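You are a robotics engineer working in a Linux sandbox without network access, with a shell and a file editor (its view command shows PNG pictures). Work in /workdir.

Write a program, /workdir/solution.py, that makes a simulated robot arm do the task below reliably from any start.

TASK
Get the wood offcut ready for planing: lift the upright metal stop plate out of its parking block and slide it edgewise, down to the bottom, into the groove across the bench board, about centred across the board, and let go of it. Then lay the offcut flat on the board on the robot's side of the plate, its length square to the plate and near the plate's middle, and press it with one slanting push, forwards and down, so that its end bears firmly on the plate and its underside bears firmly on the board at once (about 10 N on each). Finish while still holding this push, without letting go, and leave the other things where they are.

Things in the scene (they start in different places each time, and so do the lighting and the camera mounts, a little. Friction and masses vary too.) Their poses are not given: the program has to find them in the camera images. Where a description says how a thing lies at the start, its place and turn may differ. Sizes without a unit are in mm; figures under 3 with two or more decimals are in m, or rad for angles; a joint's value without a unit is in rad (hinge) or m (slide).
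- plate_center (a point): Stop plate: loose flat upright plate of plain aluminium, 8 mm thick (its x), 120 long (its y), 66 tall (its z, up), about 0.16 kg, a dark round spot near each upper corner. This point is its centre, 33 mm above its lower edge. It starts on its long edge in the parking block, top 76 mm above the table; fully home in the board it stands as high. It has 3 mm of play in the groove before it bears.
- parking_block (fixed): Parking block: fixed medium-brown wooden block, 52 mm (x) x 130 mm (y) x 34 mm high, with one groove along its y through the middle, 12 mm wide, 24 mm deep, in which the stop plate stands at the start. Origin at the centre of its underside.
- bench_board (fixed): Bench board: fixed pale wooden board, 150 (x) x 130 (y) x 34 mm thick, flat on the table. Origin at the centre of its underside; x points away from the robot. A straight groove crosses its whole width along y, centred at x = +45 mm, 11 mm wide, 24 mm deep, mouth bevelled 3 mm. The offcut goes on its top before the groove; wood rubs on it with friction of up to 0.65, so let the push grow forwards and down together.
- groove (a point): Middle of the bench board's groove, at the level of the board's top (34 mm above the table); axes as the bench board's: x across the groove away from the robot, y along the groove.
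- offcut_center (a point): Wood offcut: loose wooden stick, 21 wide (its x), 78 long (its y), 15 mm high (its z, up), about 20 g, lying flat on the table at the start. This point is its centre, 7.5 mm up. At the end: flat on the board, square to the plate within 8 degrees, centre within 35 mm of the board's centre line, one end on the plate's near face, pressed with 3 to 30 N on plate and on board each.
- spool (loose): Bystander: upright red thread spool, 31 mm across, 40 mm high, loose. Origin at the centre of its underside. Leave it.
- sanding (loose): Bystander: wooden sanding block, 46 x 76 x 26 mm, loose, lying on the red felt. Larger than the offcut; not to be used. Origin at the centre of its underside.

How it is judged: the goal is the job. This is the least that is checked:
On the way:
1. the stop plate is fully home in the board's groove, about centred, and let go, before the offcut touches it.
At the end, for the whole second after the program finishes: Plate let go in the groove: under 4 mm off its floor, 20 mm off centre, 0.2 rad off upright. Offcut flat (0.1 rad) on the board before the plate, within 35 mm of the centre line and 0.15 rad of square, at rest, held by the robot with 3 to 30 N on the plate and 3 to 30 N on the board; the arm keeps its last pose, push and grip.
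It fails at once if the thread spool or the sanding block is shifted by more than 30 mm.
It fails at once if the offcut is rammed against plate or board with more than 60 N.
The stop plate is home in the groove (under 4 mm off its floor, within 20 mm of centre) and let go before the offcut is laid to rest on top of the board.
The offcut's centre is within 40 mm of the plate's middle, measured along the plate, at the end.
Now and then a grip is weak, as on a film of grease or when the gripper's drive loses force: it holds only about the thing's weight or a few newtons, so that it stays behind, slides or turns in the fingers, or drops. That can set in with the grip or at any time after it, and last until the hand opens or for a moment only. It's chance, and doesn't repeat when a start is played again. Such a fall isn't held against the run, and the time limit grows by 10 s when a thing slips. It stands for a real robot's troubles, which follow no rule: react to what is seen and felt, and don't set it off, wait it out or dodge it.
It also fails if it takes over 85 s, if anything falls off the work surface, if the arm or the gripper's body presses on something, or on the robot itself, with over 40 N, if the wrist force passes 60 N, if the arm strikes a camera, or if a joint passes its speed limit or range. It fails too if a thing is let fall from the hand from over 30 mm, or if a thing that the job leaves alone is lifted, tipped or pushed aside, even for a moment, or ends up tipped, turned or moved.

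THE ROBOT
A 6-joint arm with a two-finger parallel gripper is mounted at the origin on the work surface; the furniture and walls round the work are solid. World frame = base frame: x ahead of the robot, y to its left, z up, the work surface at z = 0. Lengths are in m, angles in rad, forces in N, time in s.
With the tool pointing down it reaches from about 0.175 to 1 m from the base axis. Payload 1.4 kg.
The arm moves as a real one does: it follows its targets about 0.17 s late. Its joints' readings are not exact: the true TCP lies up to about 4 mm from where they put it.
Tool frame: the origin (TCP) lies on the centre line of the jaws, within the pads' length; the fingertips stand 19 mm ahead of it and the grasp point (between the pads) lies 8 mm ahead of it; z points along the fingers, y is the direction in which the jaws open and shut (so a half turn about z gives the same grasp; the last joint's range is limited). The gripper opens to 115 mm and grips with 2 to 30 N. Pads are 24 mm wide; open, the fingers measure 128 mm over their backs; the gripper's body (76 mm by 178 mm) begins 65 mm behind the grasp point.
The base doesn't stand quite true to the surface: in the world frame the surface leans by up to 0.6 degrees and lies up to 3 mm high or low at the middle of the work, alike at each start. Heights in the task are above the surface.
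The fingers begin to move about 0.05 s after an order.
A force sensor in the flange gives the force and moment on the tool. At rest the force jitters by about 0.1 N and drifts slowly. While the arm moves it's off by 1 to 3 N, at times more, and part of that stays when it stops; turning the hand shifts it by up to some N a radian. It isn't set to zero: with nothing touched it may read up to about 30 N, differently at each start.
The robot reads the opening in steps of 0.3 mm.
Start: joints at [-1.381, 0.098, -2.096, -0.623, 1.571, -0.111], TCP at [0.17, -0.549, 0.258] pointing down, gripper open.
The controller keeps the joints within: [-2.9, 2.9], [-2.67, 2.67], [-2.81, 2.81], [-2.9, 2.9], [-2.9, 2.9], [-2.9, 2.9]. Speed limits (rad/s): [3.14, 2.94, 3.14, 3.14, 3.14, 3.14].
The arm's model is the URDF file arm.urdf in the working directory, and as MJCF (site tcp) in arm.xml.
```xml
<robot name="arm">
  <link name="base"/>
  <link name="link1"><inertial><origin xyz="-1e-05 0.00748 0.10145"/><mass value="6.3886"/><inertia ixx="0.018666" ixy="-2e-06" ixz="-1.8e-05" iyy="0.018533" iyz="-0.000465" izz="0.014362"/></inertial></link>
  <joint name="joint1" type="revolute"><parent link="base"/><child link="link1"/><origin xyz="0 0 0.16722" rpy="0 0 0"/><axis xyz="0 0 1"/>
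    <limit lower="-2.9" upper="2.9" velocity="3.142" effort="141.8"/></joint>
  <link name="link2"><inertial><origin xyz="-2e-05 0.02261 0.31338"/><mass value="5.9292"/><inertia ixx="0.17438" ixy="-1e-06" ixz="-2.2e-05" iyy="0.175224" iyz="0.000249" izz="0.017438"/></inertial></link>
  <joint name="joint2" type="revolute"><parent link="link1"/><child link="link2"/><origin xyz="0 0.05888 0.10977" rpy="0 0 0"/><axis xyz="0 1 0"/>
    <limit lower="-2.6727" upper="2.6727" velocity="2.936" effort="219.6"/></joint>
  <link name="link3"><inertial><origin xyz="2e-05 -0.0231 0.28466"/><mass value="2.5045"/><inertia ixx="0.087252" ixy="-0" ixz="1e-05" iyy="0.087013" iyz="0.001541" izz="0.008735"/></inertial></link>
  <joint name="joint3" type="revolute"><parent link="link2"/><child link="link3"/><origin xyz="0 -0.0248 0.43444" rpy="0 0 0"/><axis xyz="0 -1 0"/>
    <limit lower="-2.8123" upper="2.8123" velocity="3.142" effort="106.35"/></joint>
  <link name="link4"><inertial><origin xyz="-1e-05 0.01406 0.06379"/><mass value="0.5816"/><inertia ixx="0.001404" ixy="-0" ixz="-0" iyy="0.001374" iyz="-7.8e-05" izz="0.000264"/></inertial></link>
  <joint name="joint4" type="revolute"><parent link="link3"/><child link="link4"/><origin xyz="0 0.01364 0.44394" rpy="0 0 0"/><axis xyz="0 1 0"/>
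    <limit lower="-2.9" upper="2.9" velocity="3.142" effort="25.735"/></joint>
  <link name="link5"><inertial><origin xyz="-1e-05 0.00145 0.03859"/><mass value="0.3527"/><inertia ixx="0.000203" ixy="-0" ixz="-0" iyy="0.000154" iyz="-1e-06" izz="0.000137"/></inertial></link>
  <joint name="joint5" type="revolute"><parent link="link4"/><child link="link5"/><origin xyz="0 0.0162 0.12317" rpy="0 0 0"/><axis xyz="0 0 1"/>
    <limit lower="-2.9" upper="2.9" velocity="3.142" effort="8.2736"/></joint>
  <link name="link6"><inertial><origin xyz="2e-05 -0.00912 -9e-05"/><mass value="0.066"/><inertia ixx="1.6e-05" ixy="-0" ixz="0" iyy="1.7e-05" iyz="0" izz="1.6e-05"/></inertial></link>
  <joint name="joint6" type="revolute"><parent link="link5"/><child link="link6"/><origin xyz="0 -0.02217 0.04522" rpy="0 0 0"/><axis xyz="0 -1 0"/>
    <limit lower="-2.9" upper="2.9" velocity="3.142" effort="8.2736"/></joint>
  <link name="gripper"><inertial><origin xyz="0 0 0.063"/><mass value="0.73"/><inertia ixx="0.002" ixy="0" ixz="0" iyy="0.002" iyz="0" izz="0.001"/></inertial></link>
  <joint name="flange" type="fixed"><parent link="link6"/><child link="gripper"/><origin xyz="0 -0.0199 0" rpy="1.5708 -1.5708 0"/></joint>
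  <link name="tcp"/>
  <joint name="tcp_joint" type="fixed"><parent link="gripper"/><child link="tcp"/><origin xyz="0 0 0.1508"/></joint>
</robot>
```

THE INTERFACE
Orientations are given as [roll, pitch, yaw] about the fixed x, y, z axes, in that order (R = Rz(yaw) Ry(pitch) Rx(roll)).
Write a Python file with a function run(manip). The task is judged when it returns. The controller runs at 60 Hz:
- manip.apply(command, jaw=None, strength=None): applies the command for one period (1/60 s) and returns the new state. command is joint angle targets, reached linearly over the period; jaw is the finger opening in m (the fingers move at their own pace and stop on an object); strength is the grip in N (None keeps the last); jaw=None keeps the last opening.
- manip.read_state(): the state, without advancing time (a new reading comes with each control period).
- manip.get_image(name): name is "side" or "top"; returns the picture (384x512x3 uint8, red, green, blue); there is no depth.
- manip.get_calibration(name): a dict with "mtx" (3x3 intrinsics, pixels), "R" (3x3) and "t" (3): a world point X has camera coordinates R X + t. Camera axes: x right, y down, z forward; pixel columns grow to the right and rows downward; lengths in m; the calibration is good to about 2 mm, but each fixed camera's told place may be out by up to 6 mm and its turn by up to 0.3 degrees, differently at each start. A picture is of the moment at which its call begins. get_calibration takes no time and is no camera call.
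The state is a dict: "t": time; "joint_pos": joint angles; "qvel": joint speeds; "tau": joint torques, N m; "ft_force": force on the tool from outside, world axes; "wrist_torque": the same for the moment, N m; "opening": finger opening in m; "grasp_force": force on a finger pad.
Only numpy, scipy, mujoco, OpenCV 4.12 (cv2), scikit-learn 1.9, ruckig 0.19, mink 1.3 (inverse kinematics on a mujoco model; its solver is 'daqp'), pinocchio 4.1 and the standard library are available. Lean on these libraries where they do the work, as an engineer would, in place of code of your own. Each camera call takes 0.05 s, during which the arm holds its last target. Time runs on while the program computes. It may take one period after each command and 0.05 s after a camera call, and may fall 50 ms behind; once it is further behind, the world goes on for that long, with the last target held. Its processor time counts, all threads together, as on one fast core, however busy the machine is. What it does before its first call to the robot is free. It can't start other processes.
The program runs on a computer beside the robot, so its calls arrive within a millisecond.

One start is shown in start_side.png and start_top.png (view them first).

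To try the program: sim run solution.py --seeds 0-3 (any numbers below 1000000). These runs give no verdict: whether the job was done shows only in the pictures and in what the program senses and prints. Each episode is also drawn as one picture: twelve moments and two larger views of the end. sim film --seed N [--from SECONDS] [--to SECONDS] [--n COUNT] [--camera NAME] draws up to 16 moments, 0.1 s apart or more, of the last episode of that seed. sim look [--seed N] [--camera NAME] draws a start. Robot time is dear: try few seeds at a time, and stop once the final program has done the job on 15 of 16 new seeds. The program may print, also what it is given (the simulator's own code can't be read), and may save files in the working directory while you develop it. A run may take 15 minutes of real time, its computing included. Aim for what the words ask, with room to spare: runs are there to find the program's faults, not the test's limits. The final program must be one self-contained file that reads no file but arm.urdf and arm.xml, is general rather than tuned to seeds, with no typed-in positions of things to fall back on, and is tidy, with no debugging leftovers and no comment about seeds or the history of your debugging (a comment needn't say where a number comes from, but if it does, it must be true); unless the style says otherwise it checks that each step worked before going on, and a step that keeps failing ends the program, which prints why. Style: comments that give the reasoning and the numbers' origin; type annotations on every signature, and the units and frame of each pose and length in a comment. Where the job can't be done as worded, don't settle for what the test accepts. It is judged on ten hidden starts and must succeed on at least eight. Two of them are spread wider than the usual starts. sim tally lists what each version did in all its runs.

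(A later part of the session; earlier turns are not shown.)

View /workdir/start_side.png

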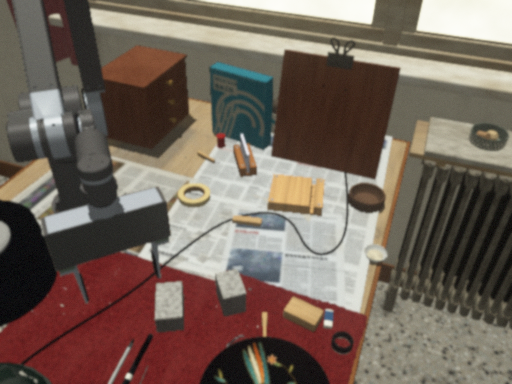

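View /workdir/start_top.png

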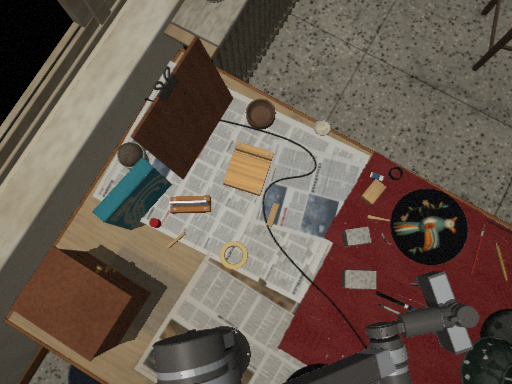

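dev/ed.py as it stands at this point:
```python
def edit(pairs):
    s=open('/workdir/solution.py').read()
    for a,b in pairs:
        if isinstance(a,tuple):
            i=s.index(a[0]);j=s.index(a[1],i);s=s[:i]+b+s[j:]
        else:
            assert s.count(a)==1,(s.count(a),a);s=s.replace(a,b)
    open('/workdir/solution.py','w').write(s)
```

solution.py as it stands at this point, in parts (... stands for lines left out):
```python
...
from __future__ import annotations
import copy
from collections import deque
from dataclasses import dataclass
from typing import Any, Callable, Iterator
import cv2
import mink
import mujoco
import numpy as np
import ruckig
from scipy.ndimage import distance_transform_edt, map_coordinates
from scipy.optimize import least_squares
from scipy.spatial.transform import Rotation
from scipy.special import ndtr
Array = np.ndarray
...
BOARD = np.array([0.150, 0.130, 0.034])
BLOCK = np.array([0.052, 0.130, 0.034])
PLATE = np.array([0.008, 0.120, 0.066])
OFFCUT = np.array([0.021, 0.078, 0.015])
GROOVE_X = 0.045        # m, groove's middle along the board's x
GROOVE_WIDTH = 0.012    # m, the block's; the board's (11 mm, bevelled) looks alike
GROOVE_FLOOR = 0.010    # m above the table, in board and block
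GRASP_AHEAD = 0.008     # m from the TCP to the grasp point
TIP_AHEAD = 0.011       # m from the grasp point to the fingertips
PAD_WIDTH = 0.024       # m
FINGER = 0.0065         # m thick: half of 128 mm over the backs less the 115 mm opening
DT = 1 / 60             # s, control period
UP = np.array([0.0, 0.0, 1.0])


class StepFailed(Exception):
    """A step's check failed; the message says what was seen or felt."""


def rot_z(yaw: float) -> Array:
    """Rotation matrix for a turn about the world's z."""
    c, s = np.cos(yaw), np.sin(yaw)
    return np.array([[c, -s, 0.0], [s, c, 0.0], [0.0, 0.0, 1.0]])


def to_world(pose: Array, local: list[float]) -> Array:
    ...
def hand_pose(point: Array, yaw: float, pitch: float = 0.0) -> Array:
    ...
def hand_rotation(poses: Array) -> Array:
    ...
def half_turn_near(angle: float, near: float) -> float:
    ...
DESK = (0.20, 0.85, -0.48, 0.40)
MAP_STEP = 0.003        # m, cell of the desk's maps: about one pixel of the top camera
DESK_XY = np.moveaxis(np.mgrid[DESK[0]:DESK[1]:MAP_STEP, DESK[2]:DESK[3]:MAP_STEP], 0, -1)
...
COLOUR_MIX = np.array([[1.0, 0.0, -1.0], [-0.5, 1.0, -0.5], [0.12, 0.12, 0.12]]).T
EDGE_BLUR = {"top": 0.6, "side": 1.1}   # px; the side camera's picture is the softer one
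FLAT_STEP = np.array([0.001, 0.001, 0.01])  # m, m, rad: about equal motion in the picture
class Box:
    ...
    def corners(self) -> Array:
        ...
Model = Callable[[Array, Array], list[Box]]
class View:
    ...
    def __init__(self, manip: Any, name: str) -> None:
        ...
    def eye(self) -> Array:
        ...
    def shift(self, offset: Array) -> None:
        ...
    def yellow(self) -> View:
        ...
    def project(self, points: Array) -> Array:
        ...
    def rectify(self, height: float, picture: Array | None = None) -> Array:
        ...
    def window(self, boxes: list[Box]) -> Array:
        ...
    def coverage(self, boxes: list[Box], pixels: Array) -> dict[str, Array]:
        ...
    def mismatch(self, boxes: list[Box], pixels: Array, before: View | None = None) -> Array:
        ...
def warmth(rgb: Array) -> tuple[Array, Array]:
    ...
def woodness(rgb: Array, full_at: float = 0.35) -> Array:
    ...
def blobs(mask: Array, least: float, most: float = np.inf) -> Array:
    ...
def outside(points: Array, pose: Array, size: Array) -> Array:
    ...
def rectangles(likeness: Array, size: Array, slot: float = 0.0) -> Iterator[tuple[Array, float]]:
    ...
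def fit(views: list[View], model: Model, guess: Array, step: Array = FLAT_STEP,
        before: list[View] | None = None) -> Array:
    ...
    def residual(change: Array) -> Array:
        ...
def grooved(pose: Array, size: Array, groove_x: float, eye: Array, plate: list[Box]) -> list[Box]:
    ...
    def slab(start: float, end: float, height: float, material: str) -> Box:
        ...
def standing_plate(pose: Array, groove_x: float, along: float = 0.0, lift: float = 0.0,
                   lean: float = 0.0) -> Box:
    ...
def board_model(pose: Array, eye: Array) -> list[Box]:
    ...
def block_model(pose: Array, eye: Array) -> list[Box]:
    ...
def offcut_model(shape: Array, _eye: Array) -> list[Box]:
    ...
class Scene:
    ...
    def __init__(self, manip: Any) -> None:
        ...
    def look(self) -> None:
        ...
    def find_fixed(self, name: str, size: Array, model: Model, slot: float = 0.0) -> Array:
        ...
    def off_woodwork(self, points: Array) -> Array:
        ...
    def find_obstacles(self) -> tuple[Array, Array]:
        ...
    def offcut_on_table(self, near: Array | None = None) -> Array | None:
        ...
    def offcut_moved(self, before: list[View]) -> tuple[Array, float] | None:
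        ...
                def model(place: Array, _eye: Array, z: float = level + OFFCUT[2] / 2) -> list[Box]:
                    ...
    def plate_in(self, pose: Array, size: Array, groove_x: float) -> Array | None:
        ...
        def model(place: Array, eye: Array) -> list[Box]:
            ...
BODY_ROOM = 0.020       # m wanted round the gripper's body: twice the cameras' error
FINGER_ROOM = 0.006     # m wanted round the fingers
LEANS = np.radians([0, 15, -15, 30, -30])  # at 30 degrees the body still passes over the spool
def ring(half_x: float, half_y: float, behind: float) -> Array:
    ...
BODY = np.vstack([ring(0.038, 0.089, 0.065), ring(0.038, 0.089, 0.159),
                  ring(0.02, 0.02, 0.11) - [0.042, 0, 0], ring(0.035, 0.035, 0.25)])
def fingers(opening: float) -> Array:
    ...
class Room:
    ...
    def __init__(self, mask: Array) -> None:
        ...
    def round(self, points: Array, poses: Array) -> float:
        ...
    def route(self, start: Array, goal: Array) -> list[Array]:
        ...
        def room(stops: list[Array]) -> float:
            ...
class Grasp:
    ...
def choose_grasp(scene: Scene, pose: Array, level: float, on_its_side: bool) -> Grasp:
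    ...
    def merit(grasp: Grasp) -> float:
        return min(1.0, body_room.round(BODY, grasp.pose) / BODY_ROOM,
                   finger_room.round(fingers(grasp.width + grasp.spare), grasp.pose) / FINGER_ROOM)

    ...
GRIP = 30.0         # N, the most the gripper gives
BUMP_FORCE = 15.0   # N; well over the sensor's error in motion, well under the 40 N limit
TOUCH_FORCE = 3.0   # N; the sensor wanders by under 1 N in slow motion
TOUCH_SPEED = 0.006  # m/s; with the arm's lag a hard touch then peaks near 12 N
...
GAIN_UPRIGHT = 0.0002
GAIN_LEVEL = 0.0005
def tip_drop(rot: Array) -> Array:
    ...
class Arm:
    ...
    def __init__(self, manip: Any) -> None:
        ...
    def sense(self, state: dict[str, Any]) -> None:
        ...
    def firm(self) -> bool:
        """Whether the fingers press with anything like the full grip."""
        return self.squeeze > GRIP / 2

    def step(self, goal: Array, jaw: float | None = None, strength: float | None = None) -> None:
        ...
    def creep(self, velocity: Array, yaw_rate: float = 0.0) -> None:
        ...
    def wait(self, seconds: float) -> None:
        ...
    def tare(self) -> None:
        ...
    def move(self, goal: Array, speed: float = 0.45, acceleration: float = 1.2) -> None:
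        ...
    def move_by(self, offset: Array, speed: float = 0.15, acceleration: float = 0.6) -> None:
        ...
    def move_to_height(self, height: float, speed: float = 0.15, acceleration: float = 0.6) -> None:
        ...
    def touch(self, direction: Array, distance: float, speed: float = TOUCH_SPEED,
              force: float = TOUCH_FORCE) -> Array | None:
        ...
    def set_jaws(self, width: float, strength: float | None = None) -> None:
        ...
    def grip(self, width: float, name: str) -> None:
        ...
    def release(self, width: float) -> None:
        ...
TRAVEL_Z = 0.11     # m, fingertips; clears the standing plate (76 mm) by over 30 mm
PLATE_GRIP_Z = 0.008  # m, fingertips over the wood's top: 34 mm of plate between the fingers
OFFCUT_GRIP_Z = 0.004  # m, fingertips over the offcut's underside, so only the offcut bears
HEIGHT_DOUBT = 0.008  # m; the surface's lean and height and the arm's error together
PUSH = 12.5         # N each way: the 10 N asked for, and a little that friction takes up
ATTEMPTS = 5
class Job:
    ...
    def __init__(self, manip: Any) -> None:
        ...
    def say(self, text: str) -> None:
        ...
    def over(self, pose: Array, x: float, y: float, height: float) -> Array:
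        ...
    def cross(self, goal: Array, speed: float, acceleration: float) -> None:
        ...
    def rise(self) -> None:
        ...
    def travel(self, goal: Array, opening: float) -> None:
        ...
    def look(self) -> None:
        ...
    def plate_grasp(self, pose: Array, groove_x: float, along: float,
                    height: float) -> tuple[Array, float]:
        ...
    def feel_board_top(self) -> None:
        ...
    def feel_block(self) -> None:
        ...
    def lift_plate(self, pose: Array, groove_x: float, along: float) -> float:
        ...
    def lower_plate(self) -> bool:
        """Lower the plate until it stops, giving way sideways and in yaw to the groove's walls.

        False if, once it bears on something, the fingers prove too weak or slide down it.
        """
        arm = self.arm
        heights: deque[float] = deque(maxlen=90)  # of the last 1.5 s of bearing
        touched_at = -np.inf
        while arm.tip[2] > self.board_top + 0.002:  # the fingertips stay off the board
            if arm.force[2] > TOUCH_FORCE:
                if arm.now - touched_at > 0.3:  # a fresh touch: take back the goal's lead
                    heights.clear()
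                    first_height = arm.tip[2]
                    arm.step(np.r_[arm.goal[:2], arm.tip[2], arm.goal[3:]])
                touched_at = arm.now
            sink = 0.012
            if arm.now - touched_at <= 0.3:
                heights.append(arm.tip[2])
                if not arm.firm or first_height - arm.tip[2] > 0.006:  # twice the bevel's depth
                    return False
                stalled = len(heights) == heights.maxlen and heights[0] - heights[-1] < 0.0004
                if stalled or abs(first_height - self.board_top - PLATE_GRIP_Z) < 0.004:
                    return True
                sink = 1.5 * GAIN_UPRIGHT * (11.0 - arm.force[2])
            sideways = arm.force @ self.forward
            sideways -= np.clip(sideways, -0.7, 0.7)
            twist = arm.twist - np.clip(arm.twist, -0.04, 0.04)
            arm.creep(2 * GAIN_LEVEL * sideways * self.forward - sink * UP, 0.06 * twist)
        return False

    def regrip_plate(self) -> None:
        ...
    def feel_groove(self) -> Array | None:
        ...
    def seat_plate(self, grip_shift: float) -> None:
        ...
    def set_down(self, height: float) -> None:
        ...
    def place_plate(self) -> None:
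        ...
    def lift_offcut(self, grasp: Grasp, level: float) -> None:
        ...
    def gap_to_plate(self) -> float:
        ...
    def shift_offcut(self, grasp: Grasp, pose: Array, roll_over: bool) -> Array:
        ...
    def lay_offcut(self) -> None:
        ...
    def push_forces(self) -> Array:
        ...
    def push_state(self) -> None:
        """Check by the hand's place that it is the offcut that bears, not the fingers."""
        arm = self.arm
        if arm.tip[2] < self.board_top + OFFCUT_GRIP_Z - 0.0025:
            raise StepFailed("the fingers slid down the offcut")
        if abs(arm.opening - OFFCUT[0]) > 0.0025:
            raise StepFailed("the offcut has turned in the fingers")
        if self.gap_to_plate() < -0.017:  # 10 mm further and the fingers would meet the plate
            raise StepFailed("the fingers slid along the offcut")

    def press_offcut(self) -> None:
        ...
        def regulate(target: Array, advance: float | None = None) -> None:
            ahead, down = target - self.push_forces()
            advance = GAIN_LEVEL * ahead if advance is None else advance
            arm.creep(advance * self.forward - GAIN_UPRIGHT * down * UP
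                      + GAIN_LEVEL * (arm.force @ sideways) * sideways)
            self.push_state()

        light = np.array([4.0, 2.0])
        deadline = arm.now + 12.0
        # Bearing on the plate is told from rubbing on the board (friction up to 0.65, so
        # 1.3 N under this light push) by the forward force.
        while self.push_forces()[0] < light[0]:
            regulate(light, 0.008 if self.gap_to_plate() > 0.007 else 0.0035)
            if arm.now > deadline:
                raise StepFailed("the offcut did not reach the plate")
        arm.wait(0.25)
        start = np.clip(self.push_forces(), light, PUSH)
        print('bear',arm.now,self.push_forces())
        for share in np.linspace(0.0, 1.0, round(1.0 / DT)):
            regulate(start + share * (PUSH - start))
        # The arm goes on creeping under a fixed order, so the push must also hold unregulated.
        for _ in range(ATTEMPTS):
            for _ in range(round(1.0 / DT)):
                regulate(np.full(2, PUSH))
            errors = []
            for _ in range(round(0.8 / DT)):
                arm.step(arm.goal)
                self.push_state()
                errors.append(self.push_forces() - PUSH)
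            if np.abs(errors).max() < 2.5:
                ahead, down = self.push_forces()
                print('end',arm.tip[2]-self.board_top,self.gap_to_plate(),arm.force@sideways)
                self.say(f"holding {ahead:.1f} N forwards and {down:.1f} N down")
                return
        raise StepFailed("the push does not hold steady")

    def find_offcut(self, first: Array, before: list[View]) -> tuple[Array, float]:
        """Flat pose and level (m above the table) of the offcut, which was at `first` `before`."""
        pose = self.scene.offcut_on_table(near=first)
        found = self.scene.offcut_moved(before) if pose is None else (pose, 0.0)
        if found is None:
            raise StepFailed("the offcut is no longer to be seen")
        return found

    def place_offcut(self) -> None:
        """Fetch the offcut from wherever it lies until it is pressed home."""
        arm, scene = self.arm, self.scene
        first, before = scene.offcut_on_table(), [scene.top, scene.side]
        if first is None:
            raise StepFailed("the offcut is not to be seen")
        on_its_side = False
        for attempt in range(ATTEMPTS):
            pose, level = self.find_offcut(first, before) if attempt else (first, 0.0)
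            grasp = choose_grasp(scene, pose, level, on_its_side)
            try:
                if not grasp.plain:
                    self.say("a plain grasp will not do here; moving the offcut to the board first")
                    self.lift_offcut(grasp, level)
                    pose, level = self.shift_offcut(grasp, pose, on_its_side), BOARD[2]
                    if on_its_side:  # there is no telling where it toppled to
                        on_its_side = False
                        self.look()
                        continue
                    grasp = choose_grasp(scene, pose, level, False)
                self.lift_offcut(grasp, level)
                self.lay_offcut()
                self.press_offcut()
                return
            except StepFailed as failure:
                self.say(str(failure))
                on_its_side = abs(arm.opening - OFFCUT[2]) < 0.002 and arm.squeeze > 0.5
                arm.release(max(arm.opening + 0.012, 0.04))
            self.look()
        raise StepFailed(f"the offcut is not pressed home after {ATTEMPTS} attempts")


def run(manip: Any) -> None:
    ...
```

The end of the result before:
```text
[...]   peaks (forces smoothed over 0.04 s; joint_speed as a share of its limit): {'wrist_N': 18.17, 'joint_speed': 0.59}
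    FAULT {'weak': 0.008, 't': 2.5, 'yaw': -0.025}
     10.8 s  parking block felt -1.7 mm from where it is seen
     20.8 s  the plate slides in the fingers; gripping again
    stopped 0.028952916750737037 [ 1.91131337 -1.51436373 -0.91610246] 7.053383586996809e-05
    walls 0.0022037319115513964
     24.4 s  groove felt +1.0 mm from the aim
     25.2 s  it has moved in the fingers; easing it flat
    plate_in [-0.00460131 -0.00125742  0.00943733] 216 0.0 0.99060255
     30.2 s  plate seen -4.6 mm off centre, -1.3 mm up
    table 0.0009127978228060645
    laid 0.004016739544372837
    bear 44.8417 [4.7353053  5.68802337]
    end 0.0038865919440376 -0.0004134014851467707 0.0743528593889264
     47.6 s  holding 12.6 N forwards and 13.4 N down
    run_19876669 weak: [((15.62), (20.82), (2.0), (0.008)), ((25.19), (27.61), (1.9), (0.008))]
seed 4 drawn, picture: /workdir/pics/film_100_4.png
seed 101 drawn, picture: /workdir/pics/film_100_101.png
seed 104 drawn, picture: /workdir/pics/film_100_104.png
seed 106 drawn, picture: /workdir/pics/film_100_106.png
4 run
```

```bash
cd /workdir; cp solution.py dev/solution_debug.py; sed -i "/^ *print('/d; /^ *print(name,score)/d; s/\.round(BODY/.clearance(BODY/g; s/\.round(fingers/.clearance(fingers/; s/def round(/def clearance(/; s/push_state/check_hold/g" solution.py
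python - <<'E'
import sys;sys.path.insert(0,'dev')
from ed import edit
edit([
('''def rot_z(''','''class HoldLost(StepFailed):
    """The offcut lies on the board between the fingers, but they no longer hold it right."""


def rot_z('''),
('''press with anything like the full grip."""
        return self.squeeze > GRIP / 2''','''press with about the full grip."""
        return self.squeeze > 0.85 * GRIP'''),
('raise StepFailed("the fingers slid down','raise HoldLost("the fingers slid down'),
('raise StepFailed("the fingers slid along','raise HoldLost("the fingers slid along'),
('''            if np.abs(errors).max() < 2.5:
''','''            if not arm.firm:
                raise HoldLost("the grip on the offcut has gone weak")
            if np.abs(errors).max() < 2.5:
'''),
('''    def find_offcut(''','''    def press_and_hold(self) -> None:
        """Press the offcut home, taking a fresh hold on the spot if the fingers lose it."""
        arm = self.arm
        for _ in range(2):
            try:
                self.press_offcut()
                return
            except HoldLost as failure:
                self.say(f"{failure}; gripping again")
            arm.release(OFFCUT[0] + 0.02)
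            back = max(0.003 - self.gap_to_plate(), 0.0)  # to the middle of an offcut at the plate
            arm.move(np.r_[(arm.tip - back * self.forward)[:2], self.board_top + OFFCUT_GRIP_Z,
                           arm.goal[3:]], 0.05)
            arm.tare()
            arm.grip(OFFCUT[0], "offcut")
        self.press_offcut()

    def find_offcut('''),
('''                self.lay_offcut()
                self.press_offcut()''','''                self.lay_offcut()
                self.press_and_hold()'''),
('        touched_at = -np.inf\n','        touched_at, first_height = -np.inf, arm.tip[2]\n'),
])
E
awk 'length>100{print FILENAME":"NR": "length}' solution.py; sed -n '255,1100p' solution.py
```

```text
solution.py:379: 101
solution.py:382: 106
solution.py:384: 101
solution.py:421: 101
solution.py:450: 101
solution.py:481: 103
solution.py:483: 107
solution.py:498: 107
solution.py:502: 106
solution.py:512: 108
solution.py:516: 103
solution.py:672: 102
solution.py:751: 115
solution.py:753: 108
solution.py:761: 111
solution.py:860: 101
solution.py:890: 105
solution.py:909: 104
solution.py:954: 107
        before: list[View] | None = None) -> Array:
    """Parameters near `guess` at which the model looks most like the pictures."""
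    windows = [view.window(model(guess, view.eye)) for view in views]

    def residual(change: Array) -> Array:
        return np.concatenate([view.mismatch(model(guess + change * step, view.eye), window, old)
                               for view, window, old in zip(views, windows, before or [None] * 2)])

    result = least_squares(residual, np.zeros(len(guess)), loss="soft_l1", f_scale=0.08,
                           x_scale=3.0, ftol=1e-4, max_nfev=12)
    return guess + result.x * step


def grooved(pose: Array, size: Array, groove_x: float, eye: Array, plate: list[Box]) -> list[Box]:
    """Boxes of a grooved piece of wood at a flat pose, and of what stands in its groove."""
    def slab(start: float, end: float, height: float, material: str) -> Box:
        return Box(to_world(pose, [(start + end) / 2, 0, height / 2]), rot_z(pose[2]),
                   np.array([end - start, size[1], height]), material)

    near, far = groove_x - GROOVE_WIDTH / 2, groove_x + GROOVE_WIDTH / 2
    back, front = slab(far, size[0] / 2, size[2], "wood"), slab(-size[0] / 2, near, size[2], "wood")
    if (eye - to_world(pose, [groove_x, 0, 0])) @ rot_z(pose[2])[:, 0] > 0:
        back, front = front, back
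    return [slab(near, far, GROOVE_FLOOR, "floor"), back, *plate, front]


def standing_plate(pose: Array, groove_x: float, along: float = 0.0, lift: float = 0.0,
                   lean: float = 0.0) -> Box:
    """The plate in a groove: `along` (m) off centre, `lift` (m) off the floor, leaning (rad)."""
    rot = rot_z(pose[2]) @ Rotation.from_euler("y", lean).as_matrix()
    pivot = to_world(pose, [groove_x, along, GROOVE_FLOOR + 0.012 + lift])  # half the depth up
    return Box(pivot + rot @ [0, 0, PLATE[2] / 2 - 0.012], rot, PLATE, "metal")


def board_model(pose: Array, eye: Array) -> list[Box]:
    """The empty board at a flat pose."""
    return grooved(pose, BOARD, GROOVE_X, eye, [])


def block_model(pose: Array, eye: Array) -> list[Box]:
    """The parking block at a flat pose, with the plate in it."""
    return grooved(pose, BLOCK, 0.0, eye, [standing_plate(pose, 0.0)])


def offcut_model(shape: Array, _eye: Array) -> list[Box]:
    """A stick as high as the offcut, on the table: flat pose, then width and length (m)."""
    size = np.r_[np.abs(shape[3:]), OFFCUT[2]]
    return [Box(to_world(shape, [0, 0, size[2] / 2]), rot_z(shape[2]), size, "wood")]


class Scene:
    """What the cameras know. Flat poses are in the world frame as the cameras see it."""

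    def __init__(self, manip: Any) -> None:
        self.manip = manip
        self.shifts = {"top": np.zeros(3), "side": np.zeros(3)}  # m, world
        self.look()
        by_top = self.find_fixed("bench board", BOARD, board_model)
        by_side = by_top
        for _ in range(2):  # the second pass starts with its window on the board
            by_side = fit([self.side], board_model, by_side)
        # Each camera's error is nearly one shift over the whole work, so their mean is
        # better than either. The side camera sees y at a slant and counts less there.
        gap = np.r_[by_side[:2] - by_top[:2], 0.0]
        if np.linalg.norm(gap) > 0.035:
            raise StepFailed("the two cameras disagree about the bench board")
        to_mean = gap * [0.5, 0.35, 0.0]
        self.shifts = {"top": to_mean, "side": to_mean - gap}
        self.top.shift(self.shifts["top"])
        self.side.shift(self.shifts["side"])
        self.board = np.r_[by_top[:2] + to_mean[:2], (by_top[2] + by_side[2]) / 2]
        self.block = self.find_fixed("parking block", BLOCK, block_model, slot=0.02)
        self.tall, self.low = self.find_obstacles()

    def look(self) -> None:
        """Take new pictures."""
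        self.top, self.side = View(self.manip, "top"), View(self.manip, "side")
        self.top.shift(self.shifts["top"])
        self.side.shift(self.shifts["side"])

    def find_fixed(self, name: str, size: Array, model: Model, slot: float = 0.0) -> Array:
        """Flat pose of the board or the block in the top picture, its x away from the robot."""
        pose, score = next(rectangles(woodness(self.top.rectify(size[2])), size, slot))
        if score < 0.55:
            raise StepFailed(f"the {name} is not to be seen (score {score:.2f})")
        pose[2] = half_turn_near(pose[2], np.arctan2(pose[1], pose[0]))
        return fit([self.top], model, pose)

    def off_woodwork(self, points: Array) -> Array:
        """How far (m) world points (x, y) lie outside both board and block; inside < 0."""
        return np.minimum(outside(points, self.board, BOARD), outside(points, self.block, BLOCK))

    def find_obstacles(self) -> tuple[Array, Array]:
        """Masks of the desk: what the gripper's body must avoid, and what the fingers must.

        The tall things (box, clipboard, drawers) show as large dark or teal patches. Seen
        from above, each patch begins at the thing's foot and spreads away from the work.
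        """
        rgb = cv2.GaussianBlur(self.top.rectify(0.0), (0, 0), 0.8)
        red, green, blue = np.moveaxis(rgb, -1, 0)
        warm, hue = warmth(rgb)
        scarlet = (warm > 0.2) & (hue < 0.1)
        shaded_wood = (warm > 0.18) & (hue > 0.42)
        photograph = (blue > 1.12 * green) & (red > 0.65 * green)
        teal = np.minimum(green, blue) > 1.35 * red
        woodwork = self.off_woodwork(DESK_XY)
        dark = (red < 0.7) & ~(scarlet | shaded_wood | photograph) & (woodwork > 0.015)
        spool = blobs(scarlet & (warm > 0.4), 0.0004, 0.003)  # its top alone is 0.00075 m^2
        tall = blobs(dark | teal, 0.012)
        return tall, tall | spool | (woodwork < 0)

    def offcut_on_table(self, near: Array | None = None) -> Array | None:
        """Flat pose of the offcut if it lies flat on the table, and by the flat pose `near`.

        Thinner sticks and a tape ring of the same colour lie about, so a candidate must
        measure right and look like a plain block of wood on a plain ground.
        """
        top = self.top.yellow()
        likeness = woodness(self.top.rectify(OFFCUT[2]), full_at=0.45)
        likeness *= self.off_woodwork(DESK_XY) > 0.005  # the block's rails look much like it
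        best, least = None, 0.55  # share unexplained: the tape ring measured over 0.6
        for pose, score in rectangles(likeness, OFFCUT):
            if score < 0.15 or (near is not None and np.linalg.norm(pose[:2] - near[:2]) > 0.04):
                continue
            shape = fit([top], offcut_model, np.r_[pose, OFFCUT[:2]], np.r_[FLAT_STEP, 0.001, 0.001])
            boxes = offcut_model(shape, top.eye)
            pixels = top.window(boxes)
            unexplained = np.sum(top.mismatch(boxes, pixels) ** 2) / np.sum(top.mismatch([], pixels) ** 2)
            # An end that lies over the bare wooden table seems longer than it is.
            if abs(shape[3] - OFFCUT[0]) < 0.004 and 0.07 < shape[4] < 0.098 and unexplained < least:
                best, least = shape[:3], unexplained
        return best

    def offcut_moved(self, before: list[View]) -> tuple[Array, float] | None:
        """Flat pose and level (m above the table) of an offcut that lay elsewhere `before`.

        On the board it is wood on wood, but it shows against the earlier pictures.
        """
        views = [self.top, self.side]
        changes = [np.clip((np.abs(view.rgb - old.rgb).max(axis=-1) - 0.04) / 0.06, 0, 1)
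                   * woodness(view.rgb) for view, old in zip(views, before)]
        for level in (BOARD[2], 0.0):
            likeness = np.mean([view.rectify(level + OFFCUT[2] / 2, change)
                                for view, change in zip(views, changes)], axis=0)
            pose, score = next(rectangles(likeness, OFFCUT))
            raised = self.off_woodwork(pose[:2]) < 0
            if score > 0.25 and raised == (level > 0):
                def model(place: Array, _eye: Array, z: float = level + OFFCUT[2] / 2) -> list[Box]:
                    return [Box(to_world(place, [0, 0, z]), rot_z(place[2]), OFFCUT, "wood")]

                return fit(views, model, pose, before=before), level
        return None

    def plate_in(self, pose: Array, size: Array, groove_x: float) -> Array | None:
        """[along, lift, lean] (m, m, rad) of the plate in a groove; None if it is not there."""
        def model(place: Array, eye: Array) -> list[Box]:
            return grooved(pose, size, groove_x, eye, [standing_plate(pose, groove_x, *place)])

        top = self.top
        places = [np.array([along, 0.0, 0.0]) for along in np.arange(-0.056, 0.057, 0.008)]
        pixels = top.window(model(places[0], top.eye) + model(places[-1], top.eye))
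        place = min(places, key=lambda p: np.sum(top.mismatch(model(p, top.eye), pixels) ** 2))
        place = fit([top, self.side], model, place)
        # A plate that is really there hides the wood behind it and leaves the rest in sight.
        wood = woodness(top.rgb[pixels[:, 1], pixels[:, 0]])
        with_plate = top.coverage(model(place, top.eye), pixels)
        behind = top.coverage(grooved(pose, size, groove_x, top.eye, []), pixels)["background"] < 0.1
        hidden = behind & (sum(with_plate[f"metal{axis}"] for axis in range(3)) > 0.8)
        shown = with_plate["wood2"] > 0.9
        if hidden.sum() < 20 or wood[hidden].mean() > 0.3 or wood[shown].mean() < 0.7:
            return None
        return place


# ------------------------------------------------------------------------------ planning

BODY_ROOM = 0.020       # m wanted round the gripper's body: twice the cameras' error
FINGER_ROOM = 0.006     # m wanted round the fingers
LEANS = np.radians([0, 15, -15, 30, -30])  # at 30 degrees the body still passes over the spool


def ring(half_x: float, half_y: float, behind: float) -> Array:
    """Points round a rectangle `behind` (m) the grasp point, in the tool frame (m)."""
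    corners = np.array([[1, 1], [-1, 1], [-1, -1], [1, -1], [1, 1]]) * [half_x, half_y]
    xy = np.linspace(corners[:-1], corners[1:], 16, endpoint=False).reshape(-1, 2)
    return np.c_[xy, np.full(len(xy), -behind)]


# The body's lower edge is from the task description and its upper edge is at the flange;
# the stub on its -x side and the wrist above it are estimated from pictures.
BODY = np.vstack([ring(0.038, 0.089, 0.065), ring(0.038, 0.089, 0.159),
                  ring(0.02, 0.02, 0.11) - [0.042, 0, 0], ring(0.035, 0.035, 0.25)])


def fingers(opening: float) -> Array:
    """Points on the lowest 40 mm of the open fingers, in the tool frame from the grasp point (m)."""
    return np.array([[x, side * y, z] for x in (-PAD_WIDTH / 2, 0.0, PAD_WIDTH / 2)
                     for side in (-1, 1) for y in (opening / 2, opening / 2 + FINGER)
                     for z in (TIP_AHEAD, TIP_AHEAD - 0.04)])


class Room:
    """Distance to the obstacles of a mask of the desk, as seen from above."""

    def __init__(self, mask: Array) -> None:
        self.distance = (distance_transform_edt(~mask) - distance_transform_edt(mask)) * MAP_STEP

    def clearance(self, points: Array, poses: Array) -> float:
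        """Least clearance (m) of points on the hand over one hand pose or rows of them."""
        poses = np.atleast_2d(poses)
        xy = (hand_rotation(poses) @ points.T)[:, :2] + poses[:, :2, None]
        cells = (xy.transpose(1, 0, 2).reshape(2, -1) - DESK_XY[0, 0, :, None]) / MAP_STEP
        return float(map_coordinates(self.distance, cells, order=1, cval=1.0).min())

    def route(self, start: Array, goal: Array) -> list[Array]:
        """Hand poses to go through from `start`: straight if there is room, else with a detour.

        A detour keeps the hand's turn for 0.1 m from one end, so that it turns in the open.
        """
        def room(stops: list[Array]) -> float:
            legs = [np.linspace(a, b, 30) for a, b in zip([start] + stops, stops)]
            return min(self.clearance(BODY, np.vstack(legs)), enough)

        enough = min(BODY_ROOM, self.clearance(BODY, np.array([start, goal])) - 0.002)
        if room([goal]) == enough:
            return [goal]
        asides = [np.r_[rot_z(angle)[:, 0] * 0.1, 0, 0] for angle in np.radians(np.arange(0, 360, 30))]
        vias = sorted((end + aside for end in (start, goal) for aside in asides),
                      key=lambda via: np.linalg.norm((via - start)[:2]) + np.linalg.norm((via - goal)[:2]))
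        return max(([via, goal] for via in vias), key=room)


@dataclass
class Grasp:
    """A way to take the offcut. Only a plain one (upright, by the middle) serves for the push."""
    pose: Array     # hand pose as the cameras see things, z left at 0
    width: float    # m of wood between the jaws
    spare: float    # m by which the jaws are opened wider
    plain: bool = False


def choose_grasp(scene: Scene, pose: Array, level: float, on_its_side: bool) -> Grasp:
    """The plainest grasp with room for an offcut at a flat pose `level` (m) above the table."""
    plate = outside(DESK_XY, np.r_[to_world(scene.board, [GROOVE_X, 0, 0])[:2], scene.board[2]], PLATE) < 0
    # From the board's top the body passes over the plate, and the fingers over all else.
    body_room = Room(scene.tall if level > 0 else scene.tall | plate)
    finger_room = Room(plate if level > 0 else scene.low)
    across, lengthwise = half_turn_near(pose[2] + np.pi / 2, scene.board[2]), half_turn_near(pose[2], 0.0)
    plain = [Grasp(hand_pose(to_world(pose, [0, 0, 0]), across), OFFCUT[0], spare, plain=True)
             for spare in (0.025, 0.016)]
    awkward = []
    for lean in LEANS:
        awkward += [Grasp(hand_pose(to_world(pose, [x, 0, 0]), lengthwise, lean), OFFCUT[1], 0.022)
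                    for x in (0.0, 0.007, -0.007)]
        awkward += [Grasp(hand_pose(to_world(pose, [0, y, 0]), across, lean), OFFCUT[0], 0.025)
                    for y in (0.0, 0.02, -0.02)]
    # To be rolled over, an offcut on its side has to be taken by its ends at full lean.
    rolling = [grasp for grasp in awkward if grasp.width == OFFCUT[1] and abs(grasp.pose[4]) == LEANS.max()]

    def merit(grasp: Grasp) -> float:
        return min(1.0, body_room.clearance(BODY, grasp.pose) / BODY_ROOM,
                   finger_room.clearance(fingers(grasp.width + grasp.spare), grasp.pose) / FINGER_ROOM)

    best = max(rolling if on_its_side else plain + awkward, key=merit)
    if merit(best) < 0.2:
        raise StepFailed("there is no room for the hand at the offcut")
< truncated lines 286-557 >
...m.opening + 0.008)
        arm.move_to_height(self.board_top + PLATE_GRIP_Z)

    def lift_plate(self, pose: Array, groove_x: float, along: float) -> float:
        """Lift the plate from `along` (m) off a groove's centre; return the grip's shift (m)."""
        arm = self.arm
        grip, shift = self.plate_grasp(pose, groove_x, along, self.board_top + PLATE_GRIP_Z)
        if np.linalg.norm(arm.goal - grip) > 0.025:
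            self.travel(grip, 0.04)
        arm.move(grip, 0.1, 0.6)
        arm.tare()
        arm.grip(PLATE[0], "plate")
        # 24 mm out of the groove, and 30 mm more in case it sags or turns in the fingers.
        arm.move_by(UP * 0.054, 0.1, 0.4)
        return shift

    def lower_plate(self) -> bool:
        """Lower the plate until it stops, giving way sideways and in yaw to the groove's walls.

        False if, once it bears on something, the fingers prove too weak or slide down it.
        """
        arm = self.arm
        heights: deque[float] = deque(maxlen=90)  # of the last 1.5 s of bearing
        touched_at, first_height = -np.inf, arm.tip[2]
        while arm.tip[2] > self.board_top + 0.002:  # the fingertips stay off the board
            if arm.force[2] > TOUCH_FORCE:
                if arm.now - touched_at > 0.3:  # a fresh touch: take back the goal's lead
                    heights.clear()
                    first_height = arm.tip[2]
                    arm.step(np.r_[arm.goal[:2], arm.tip[2], arm.goal[3:]])
                touched_at = arm.now
            sink = 0.012
            if arm.now - touched_at <= 0.3:
                heights.append(arm.tip[2])
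                if not arm.firm or first_height - arm.tip[2] > 0.006:  # twice the bevel's depth
                    return False
                stalled = len(heights) == heights.maxlen and heights[0] - heights[-1] < 0.0004
                if stalled or abs(first_height - self.board_top - PLATE_GRIP_Z) < 0.004:
                    return True
                sink = 1.5 * GAIN_UPRIGHT * (11.0 - arm.force[2])
            sideways = arm.force @ self.forward
            sideways -= np.clip(sideways, -0.7, 0.7)
            twist = arm.twist - np.clip(arm.twist, -0.04, 0.04)
            arm.creep(2 * GAIN_LEVEL * sideways * self.forward - sink * UP, 0.06 * twist)
        return False

    def regrip_plate(self) -> None:
        """Take a fresh hold of the plate, which stands on its edge between the fingers."""
        self.say("the plate slides in the fingers; gripping again")
        self.arm.release(PLATE[0] + 0.008)
        # This height has 13 mm of a plate that is home, and 37 mm of one on the board's top.
        self.arm.move_to_height(self.board_top + 0.029)
        self.arm.tare()
        self.arm.grip(PLATE[0], "plate")

    def feel_groove(self) -> Array | None:
        """Middle (world, m) between the walls either side of the plate; None if there are none."""
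        arm = self.arm
        arm.move_to_height(arm.tip[2] + 0.0025, 0.02)
        arm.wait(0.2)
        # The play is 3 mm; the rest is for the arm's dead band and give.
        far = arm.touch(self.forward, 0.0065, force=4.0)
        if far is None:
            return None
        near = arm.touch(-self.forward, 0.008, force=4.0)
        return None if near is None else (far + near) / 2

    def seat_plate(self, grip_shift: float) -> None:
        """Carry the plate, held `grip_shift` (m) off its middle, down into the groove and let go."""
        arm, board = self.arm, self.scene.board
        aim = self.over(board, GROOVE_X, grip_shift, arm.goal[2])
        self.cross(hand_pose(aim, board[2] - np.pi / 2, arm.goal[4]), 0.35, 0.7)
        arm.tare()
        # The bevelled mouth catches the plate within 4.5 mm, so tries 5 mm apart leave no gap.
        for shift in (0.0, 0.005, -0.005, 0.010, -0.010):
            arm.move(np.r_[(aim + shift * self.forward)[:2], arm.goal[2:]], 0.02)
            if not self.lower_plate():
                self.regrip_plate()
            middle = self.feel_groove()
            if middle is not None:
                break
            self.say("the plate missed the groove; trying beside")
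        else:
            raise StepFailed("the groove was not found")
        error = (middle - aim) @ self.forward
        self.offset = self.offset + error * self.forward
        self.say(f"groove felt {error * 1e3:+.1f} mm from the aim")
        arm.move_by(self.forward * ((middle - arm.goal[:3]) @ self.forward), 0.02)
        self.set_down(self.board_top + PLATE_GRIP_Z)
        arm.release(0.03)

    def set_down(self, height: float) -> None:
        """Lower the fingertips to world z = `height` (m) with a loose grip.

        A thing that has sagged or turned in the fingers is thus laid flat by what is under
        it, and does not fall when the hand opens.
        """
        arm = self.arm
        if arm.touch(-UP, max(arm.goal[2] - height, 0.0) + 0.002) is None or arm.tip[2] < height + 0.003:
            return
        self.say("it has moved in the fingers; easing it flat")
        arm.set_jaws(0.0, 2.0)
        arm.touch(-UP, arm.goal[2] - height, speed=0.01, force=12.0)

    def place_plate(self) -> None:
        """Move the plate from wherever it stands until the cameras see it home."""
        scene = self.scene
        source = (scene.block, 0.0, 0.0)
        for _ in range(ATTEMPTS):
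            try:
                self.seat_plate(self.lift_plate(*source))
            except StepFailed as failure:
                self.say(str(failure))
                self.arm.release(0.03)
            self.look()
            place = scene.plate_in(scene.board, BOARD, GROOVE_X)
            if place is not None:
                self.say(f"plate seen {place[0] * 1e3:+.1f} mm off centre, {place[1] * 1e3:+.1f} mm up")
                if abs(place[0]) < 0.010 and place[1] < 0.007:
                    return
                source = (scene.board, GROOVE_X, place[0])
                continue
            place = scene.plate_in(scene.block, BLOCK, 0.0)
            if place is None:
                raise StepFailed("the plate stands in neither groove")
            source = (scene.block, 0.0, place[0])
        raise StepFailed(f"the plate is not home after {ATTEMPTS} attempts")

    def lift_offcut(self, grasp: Grasp, level: float) -> None:
        """Grip the offcut on a surface `level` (m) above the table, and lift it."""
        arm = self.arm
        surface = self.board_top - BOARD[2] + level
        self.travel(grasp.pose + np.r_[self.offset + UP * (surface + OFFCUT[0] + 0.005), 0, 0],
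                    grasp.width + grasp.spare)
        arm.tare()
        contact = arm.touch(-UP, OFFCUT[0], speed=0.014)
        if contact is None:
            contact = arm.touch(-UP, 2 * HEIGHT_DOUBT)
        if contact is None or contact[2] > surface + HEIGHT_DOUBT:
            raise StepFailed("the fingers did not reach the surface beside the offcut")
        arm.move_to_height(contact[2] + (OFFCUT_GRIP_Z if grasp.plain else 0.002), 0.03)
        arm.wait(0.3)
        arm.grip(grasp.width, "offcut")
        # It is carried low, so that it would not fall far, unless it has to pass the plate.
        passes_plate = self.gap_to_plate() < 0.012 and level == 0
        arm.move_to_height(TRAVEL_Z if passes_plate else self.board_top + OFFCUT_GRIP_Z + 0.02)

    def gap_to_plate(self) -> float:
        """Distance (m) to the plate's near face from the end of an offcut held by its middle."""
        face = self.over(self.scene.board, GROOVE_X - PLATE[0] / 2, 0.0, 0.0)
        return float((face - self.arm.tip) @ self.forward - OFFCUT[1] / 2)

    def shift_offcut(self, grasp: Grasp, pose: Array, roll_over: bool) -> Array:
        """Put the awkwardly held offcut down on the board, and return its flat pose there.

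        With `roll_over` the hand swings from one full lean to the other. That turns the
        offcut 60 degrees, past the 36 at which it topples from its side on to its face.
        """
        arm, board = self.arm, self.scene.board
        x = -0.025  # leaves 16 mm between the far finger and the plate
        turn = half_turn_near(board[2] + np.pi / 2 - pose[2], 0.0)
        pitch = -grasp.pose[4] if roll_over else grasp.pose[4]
        point = self.over(board, x, 0.0, arm.goal[2]) + rot_z(turn) @ np.r_[grasp.pose[:2] - pose[:2], 0.0]
        self.cross(hand_pose(point, grasp.pose[3] + turn, pitch), 0.35, 0.7)
        arm.move_to_height(self.board_top + 0.014, 0.05)
        arm.tare()
        if arm.touch(-UP, 0.018, speed=0.008) is None:
            raise StepFailed("the offcut did not meet the board")
        arm.release(grasp.width + 0.012)
        return np.r_[to_world(board, [x, 0, 0])[:2], board[2] + np.pi / 2]

    def lay_offcut(self) -> None:
        """Lay the offcut on the board, its end 15 mm short of the plate."""
        arm, board = self.arm, self.scene.board
        x = GROOVE_X - PLATE[0] / 2 - OFFCUT[1] / 2 - 0.015
        self.cross(hand_pose(self.over(board, x, 0.0, arm.goal[2]), board[2]), 0.35, 0.7)
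        arm.move_to_height(self.board_top + OFFCUT_GRIP_Z + 0.007, 0.05)
        arm.tare()
        self.set_down(self.board_top + OFFCUT_GRIP_Z)
        arm.set_jaws(0.0, GRIP)

    def push_forces(self) -> Array:
        """The hand's push [forwards, down] (N)."""
        return np.array([-self.arm.force @ self.forward, self.arm.force[2]])

    def check_hold(self) -> None:
        """Check by the hand's place that it is the offcut that bears, not the fingers."""
        arm = self.arm
        if arm.tip[2] < self.board_top + OFFCUT_GRIP_Z - 0.0025:
            raise HoldLost("the fingers slid down the offcut")
        if abs(arm.opening - OFFCUT[0]) > 0.0025:
            raise StepFailed("the offcut has turned in the fingers")
        if self.gap_to_plate() < -0.017:  # 10 mm further and the fingers would meet the plate
            raise HoldLost("the fingers slid along the offcut")

    def press_offcut(self) -> None:
        """Slide the offcut up to the plate, then let the push grow forwards and down together."""
        arm = self.arm
        sideways = np.cross(UP, self.forward)

        def regulate(target: Array, advance: float | None = None) -> None:
            ahead, down = target - self.push_forces()
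            advance = GAIN_LEVEL * ahead if advance is None else advance
            arm.creep(advance * self.forward - GAIN_UPRIGHT * down * UP
                      + GAIN_LEVEL * (arm.force @ sideways) * sideways)
            self.check_hold()

        light = np.array([4.0, 2.0])
        deadline = arm.now + 12.0
        # Bearing on the plate is told from rubbing on the board (friction up to 0.65, so
        # 1.3 N under this light push) by the forward force.
        while self.push_forces()[0] < light[0]:
            regulate(light, 0.008 if self.gap_to_plate() > 0.007 else 0.0035)
            if arm.now > deadline:
                raise StepFailed("the offcut did not reach the plate")
        arm.wait(0.25)
        start = np.clip(self.push_forces(), light, PUSH)
        for share in np.linspace(0.0, 1.0, round(1.0 / DT)):
            regulate(start + share * (PUSH - start))
        # The arm goes on creeping under a fixed order, so the push must also hold unregulated.
        for _ in range(ATTEMPTS):
            for _ in range(round(1.0 / DT)):
                regulate(np.full(2, PUSH))
            errors = []
            for _ in range(round(0.8 / DT)):
                arm.step(arm.goal)
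                self.check_hold()
                errors.append(self.push_forces() - PUSH)
            if not arm.firm:
                raise HoldLost("the grip on the offcut has gone weak")
            if np.abs(errors).max() < 2.5:
                ahead, down = self.push_forces()
                self.say(f"holding {ahead:.1f} N forwards and {down:.1f} N down")
                return
        raise StepFailed("the push does not hold steady")

    def press_and_hold(self) -> None:
        """Press the offcut home, taking a fresh hold on the spot if the fingers lose it."""
        arm = self.arm
        for _ in range(2):
            try:
                self.press_offcut()
                return
            except HoldLost as failure:
                self.say(f"{failure}; gripping again")
            arm.release(OFFCUT[0] + 0.02)
            back = max(0.003 - self.gap_to_plate(), 0.0)  # to the middle of an offcut at the plate
            arm.move(np.r_[(arm.tip - back * self.forward)[:2], self.board_top + OFFCUT_GRIP_Z,
                           arm.goal[3:]], 0.05)
            arm.tare()
            arm.grip(OFFCUT[0], "offcut")
        self.press_offcut()

    def find_offcut(self, first: Array, before: list[View]) -> tuple[Array, float]:
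        """Flat pose and level (m above the table) of the offcut, which was at `first` `before`."""
        pose = self.scene.offcut_on_table(near=first)
        found = self.scene.offcut_moved(before) if pose is None else (pose, 0.0)
        if found is None:
            raise StepFailed("the offcut is no longer to be seen")
        return found

    def place_offcut(self) -> None:
        """Fetch the offcut from wherever it lies until it is pressed home."""
        arm, scene = self.arm, self.scene
        first, before = scene.offcut_on_table(), [scene.top, scene.side]
        if first is None:
            raise StepFailed("the offcut is not to be seen")
        on_its_side = False
        for attempt in range(ATTEMPTS):
            pose, level = self.find_offcut(first, before) if attempt else (first, 0.0)
            grasp = choose_grasp(scene, pose, level, on_its_side)
            try:
                if not grasp.plain:
                    self.say("a plain grasp will not do here; moving the offcut to the board first")
                    self.lift_offcut(grasp, level)
                    pose, level = self.shift_offcut(grasp, pose, on_its_side), BOARD[2]
                    if on_its_side:  # there is no telling where it toppled to
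                        on_its_side = False
                        self.look()
                        continue
                    grasp = choose_grasp(scene, pose, level, False)
                self.lift_offcut(grasp, level)
                self.lay_offcut()
                self.press_and_hold()
                return
            except StepFailed as failure:
                self.say(str(failure))
                on_its_side = abs(arm.opening - OFFCUT[2]) < 0.002 and arm.squeeze > 0.5
                arm.release(max(arm.opening + 0.012, 0.04))
            self.look()
        raise StepFailed(f"the offcut is not pressed home after {ATTEMPTS} attempts")


def run(manip: Any) -> None:
    """Do the job, or print why it was given up."""
    try:
        job = Job(manip)
        job.feel_board_top()
        job.feel_block()
        job.place_plate()
        job.place_offcut()
    except StepFailed as failure:
        print(f"Giving up: {failure}")
```

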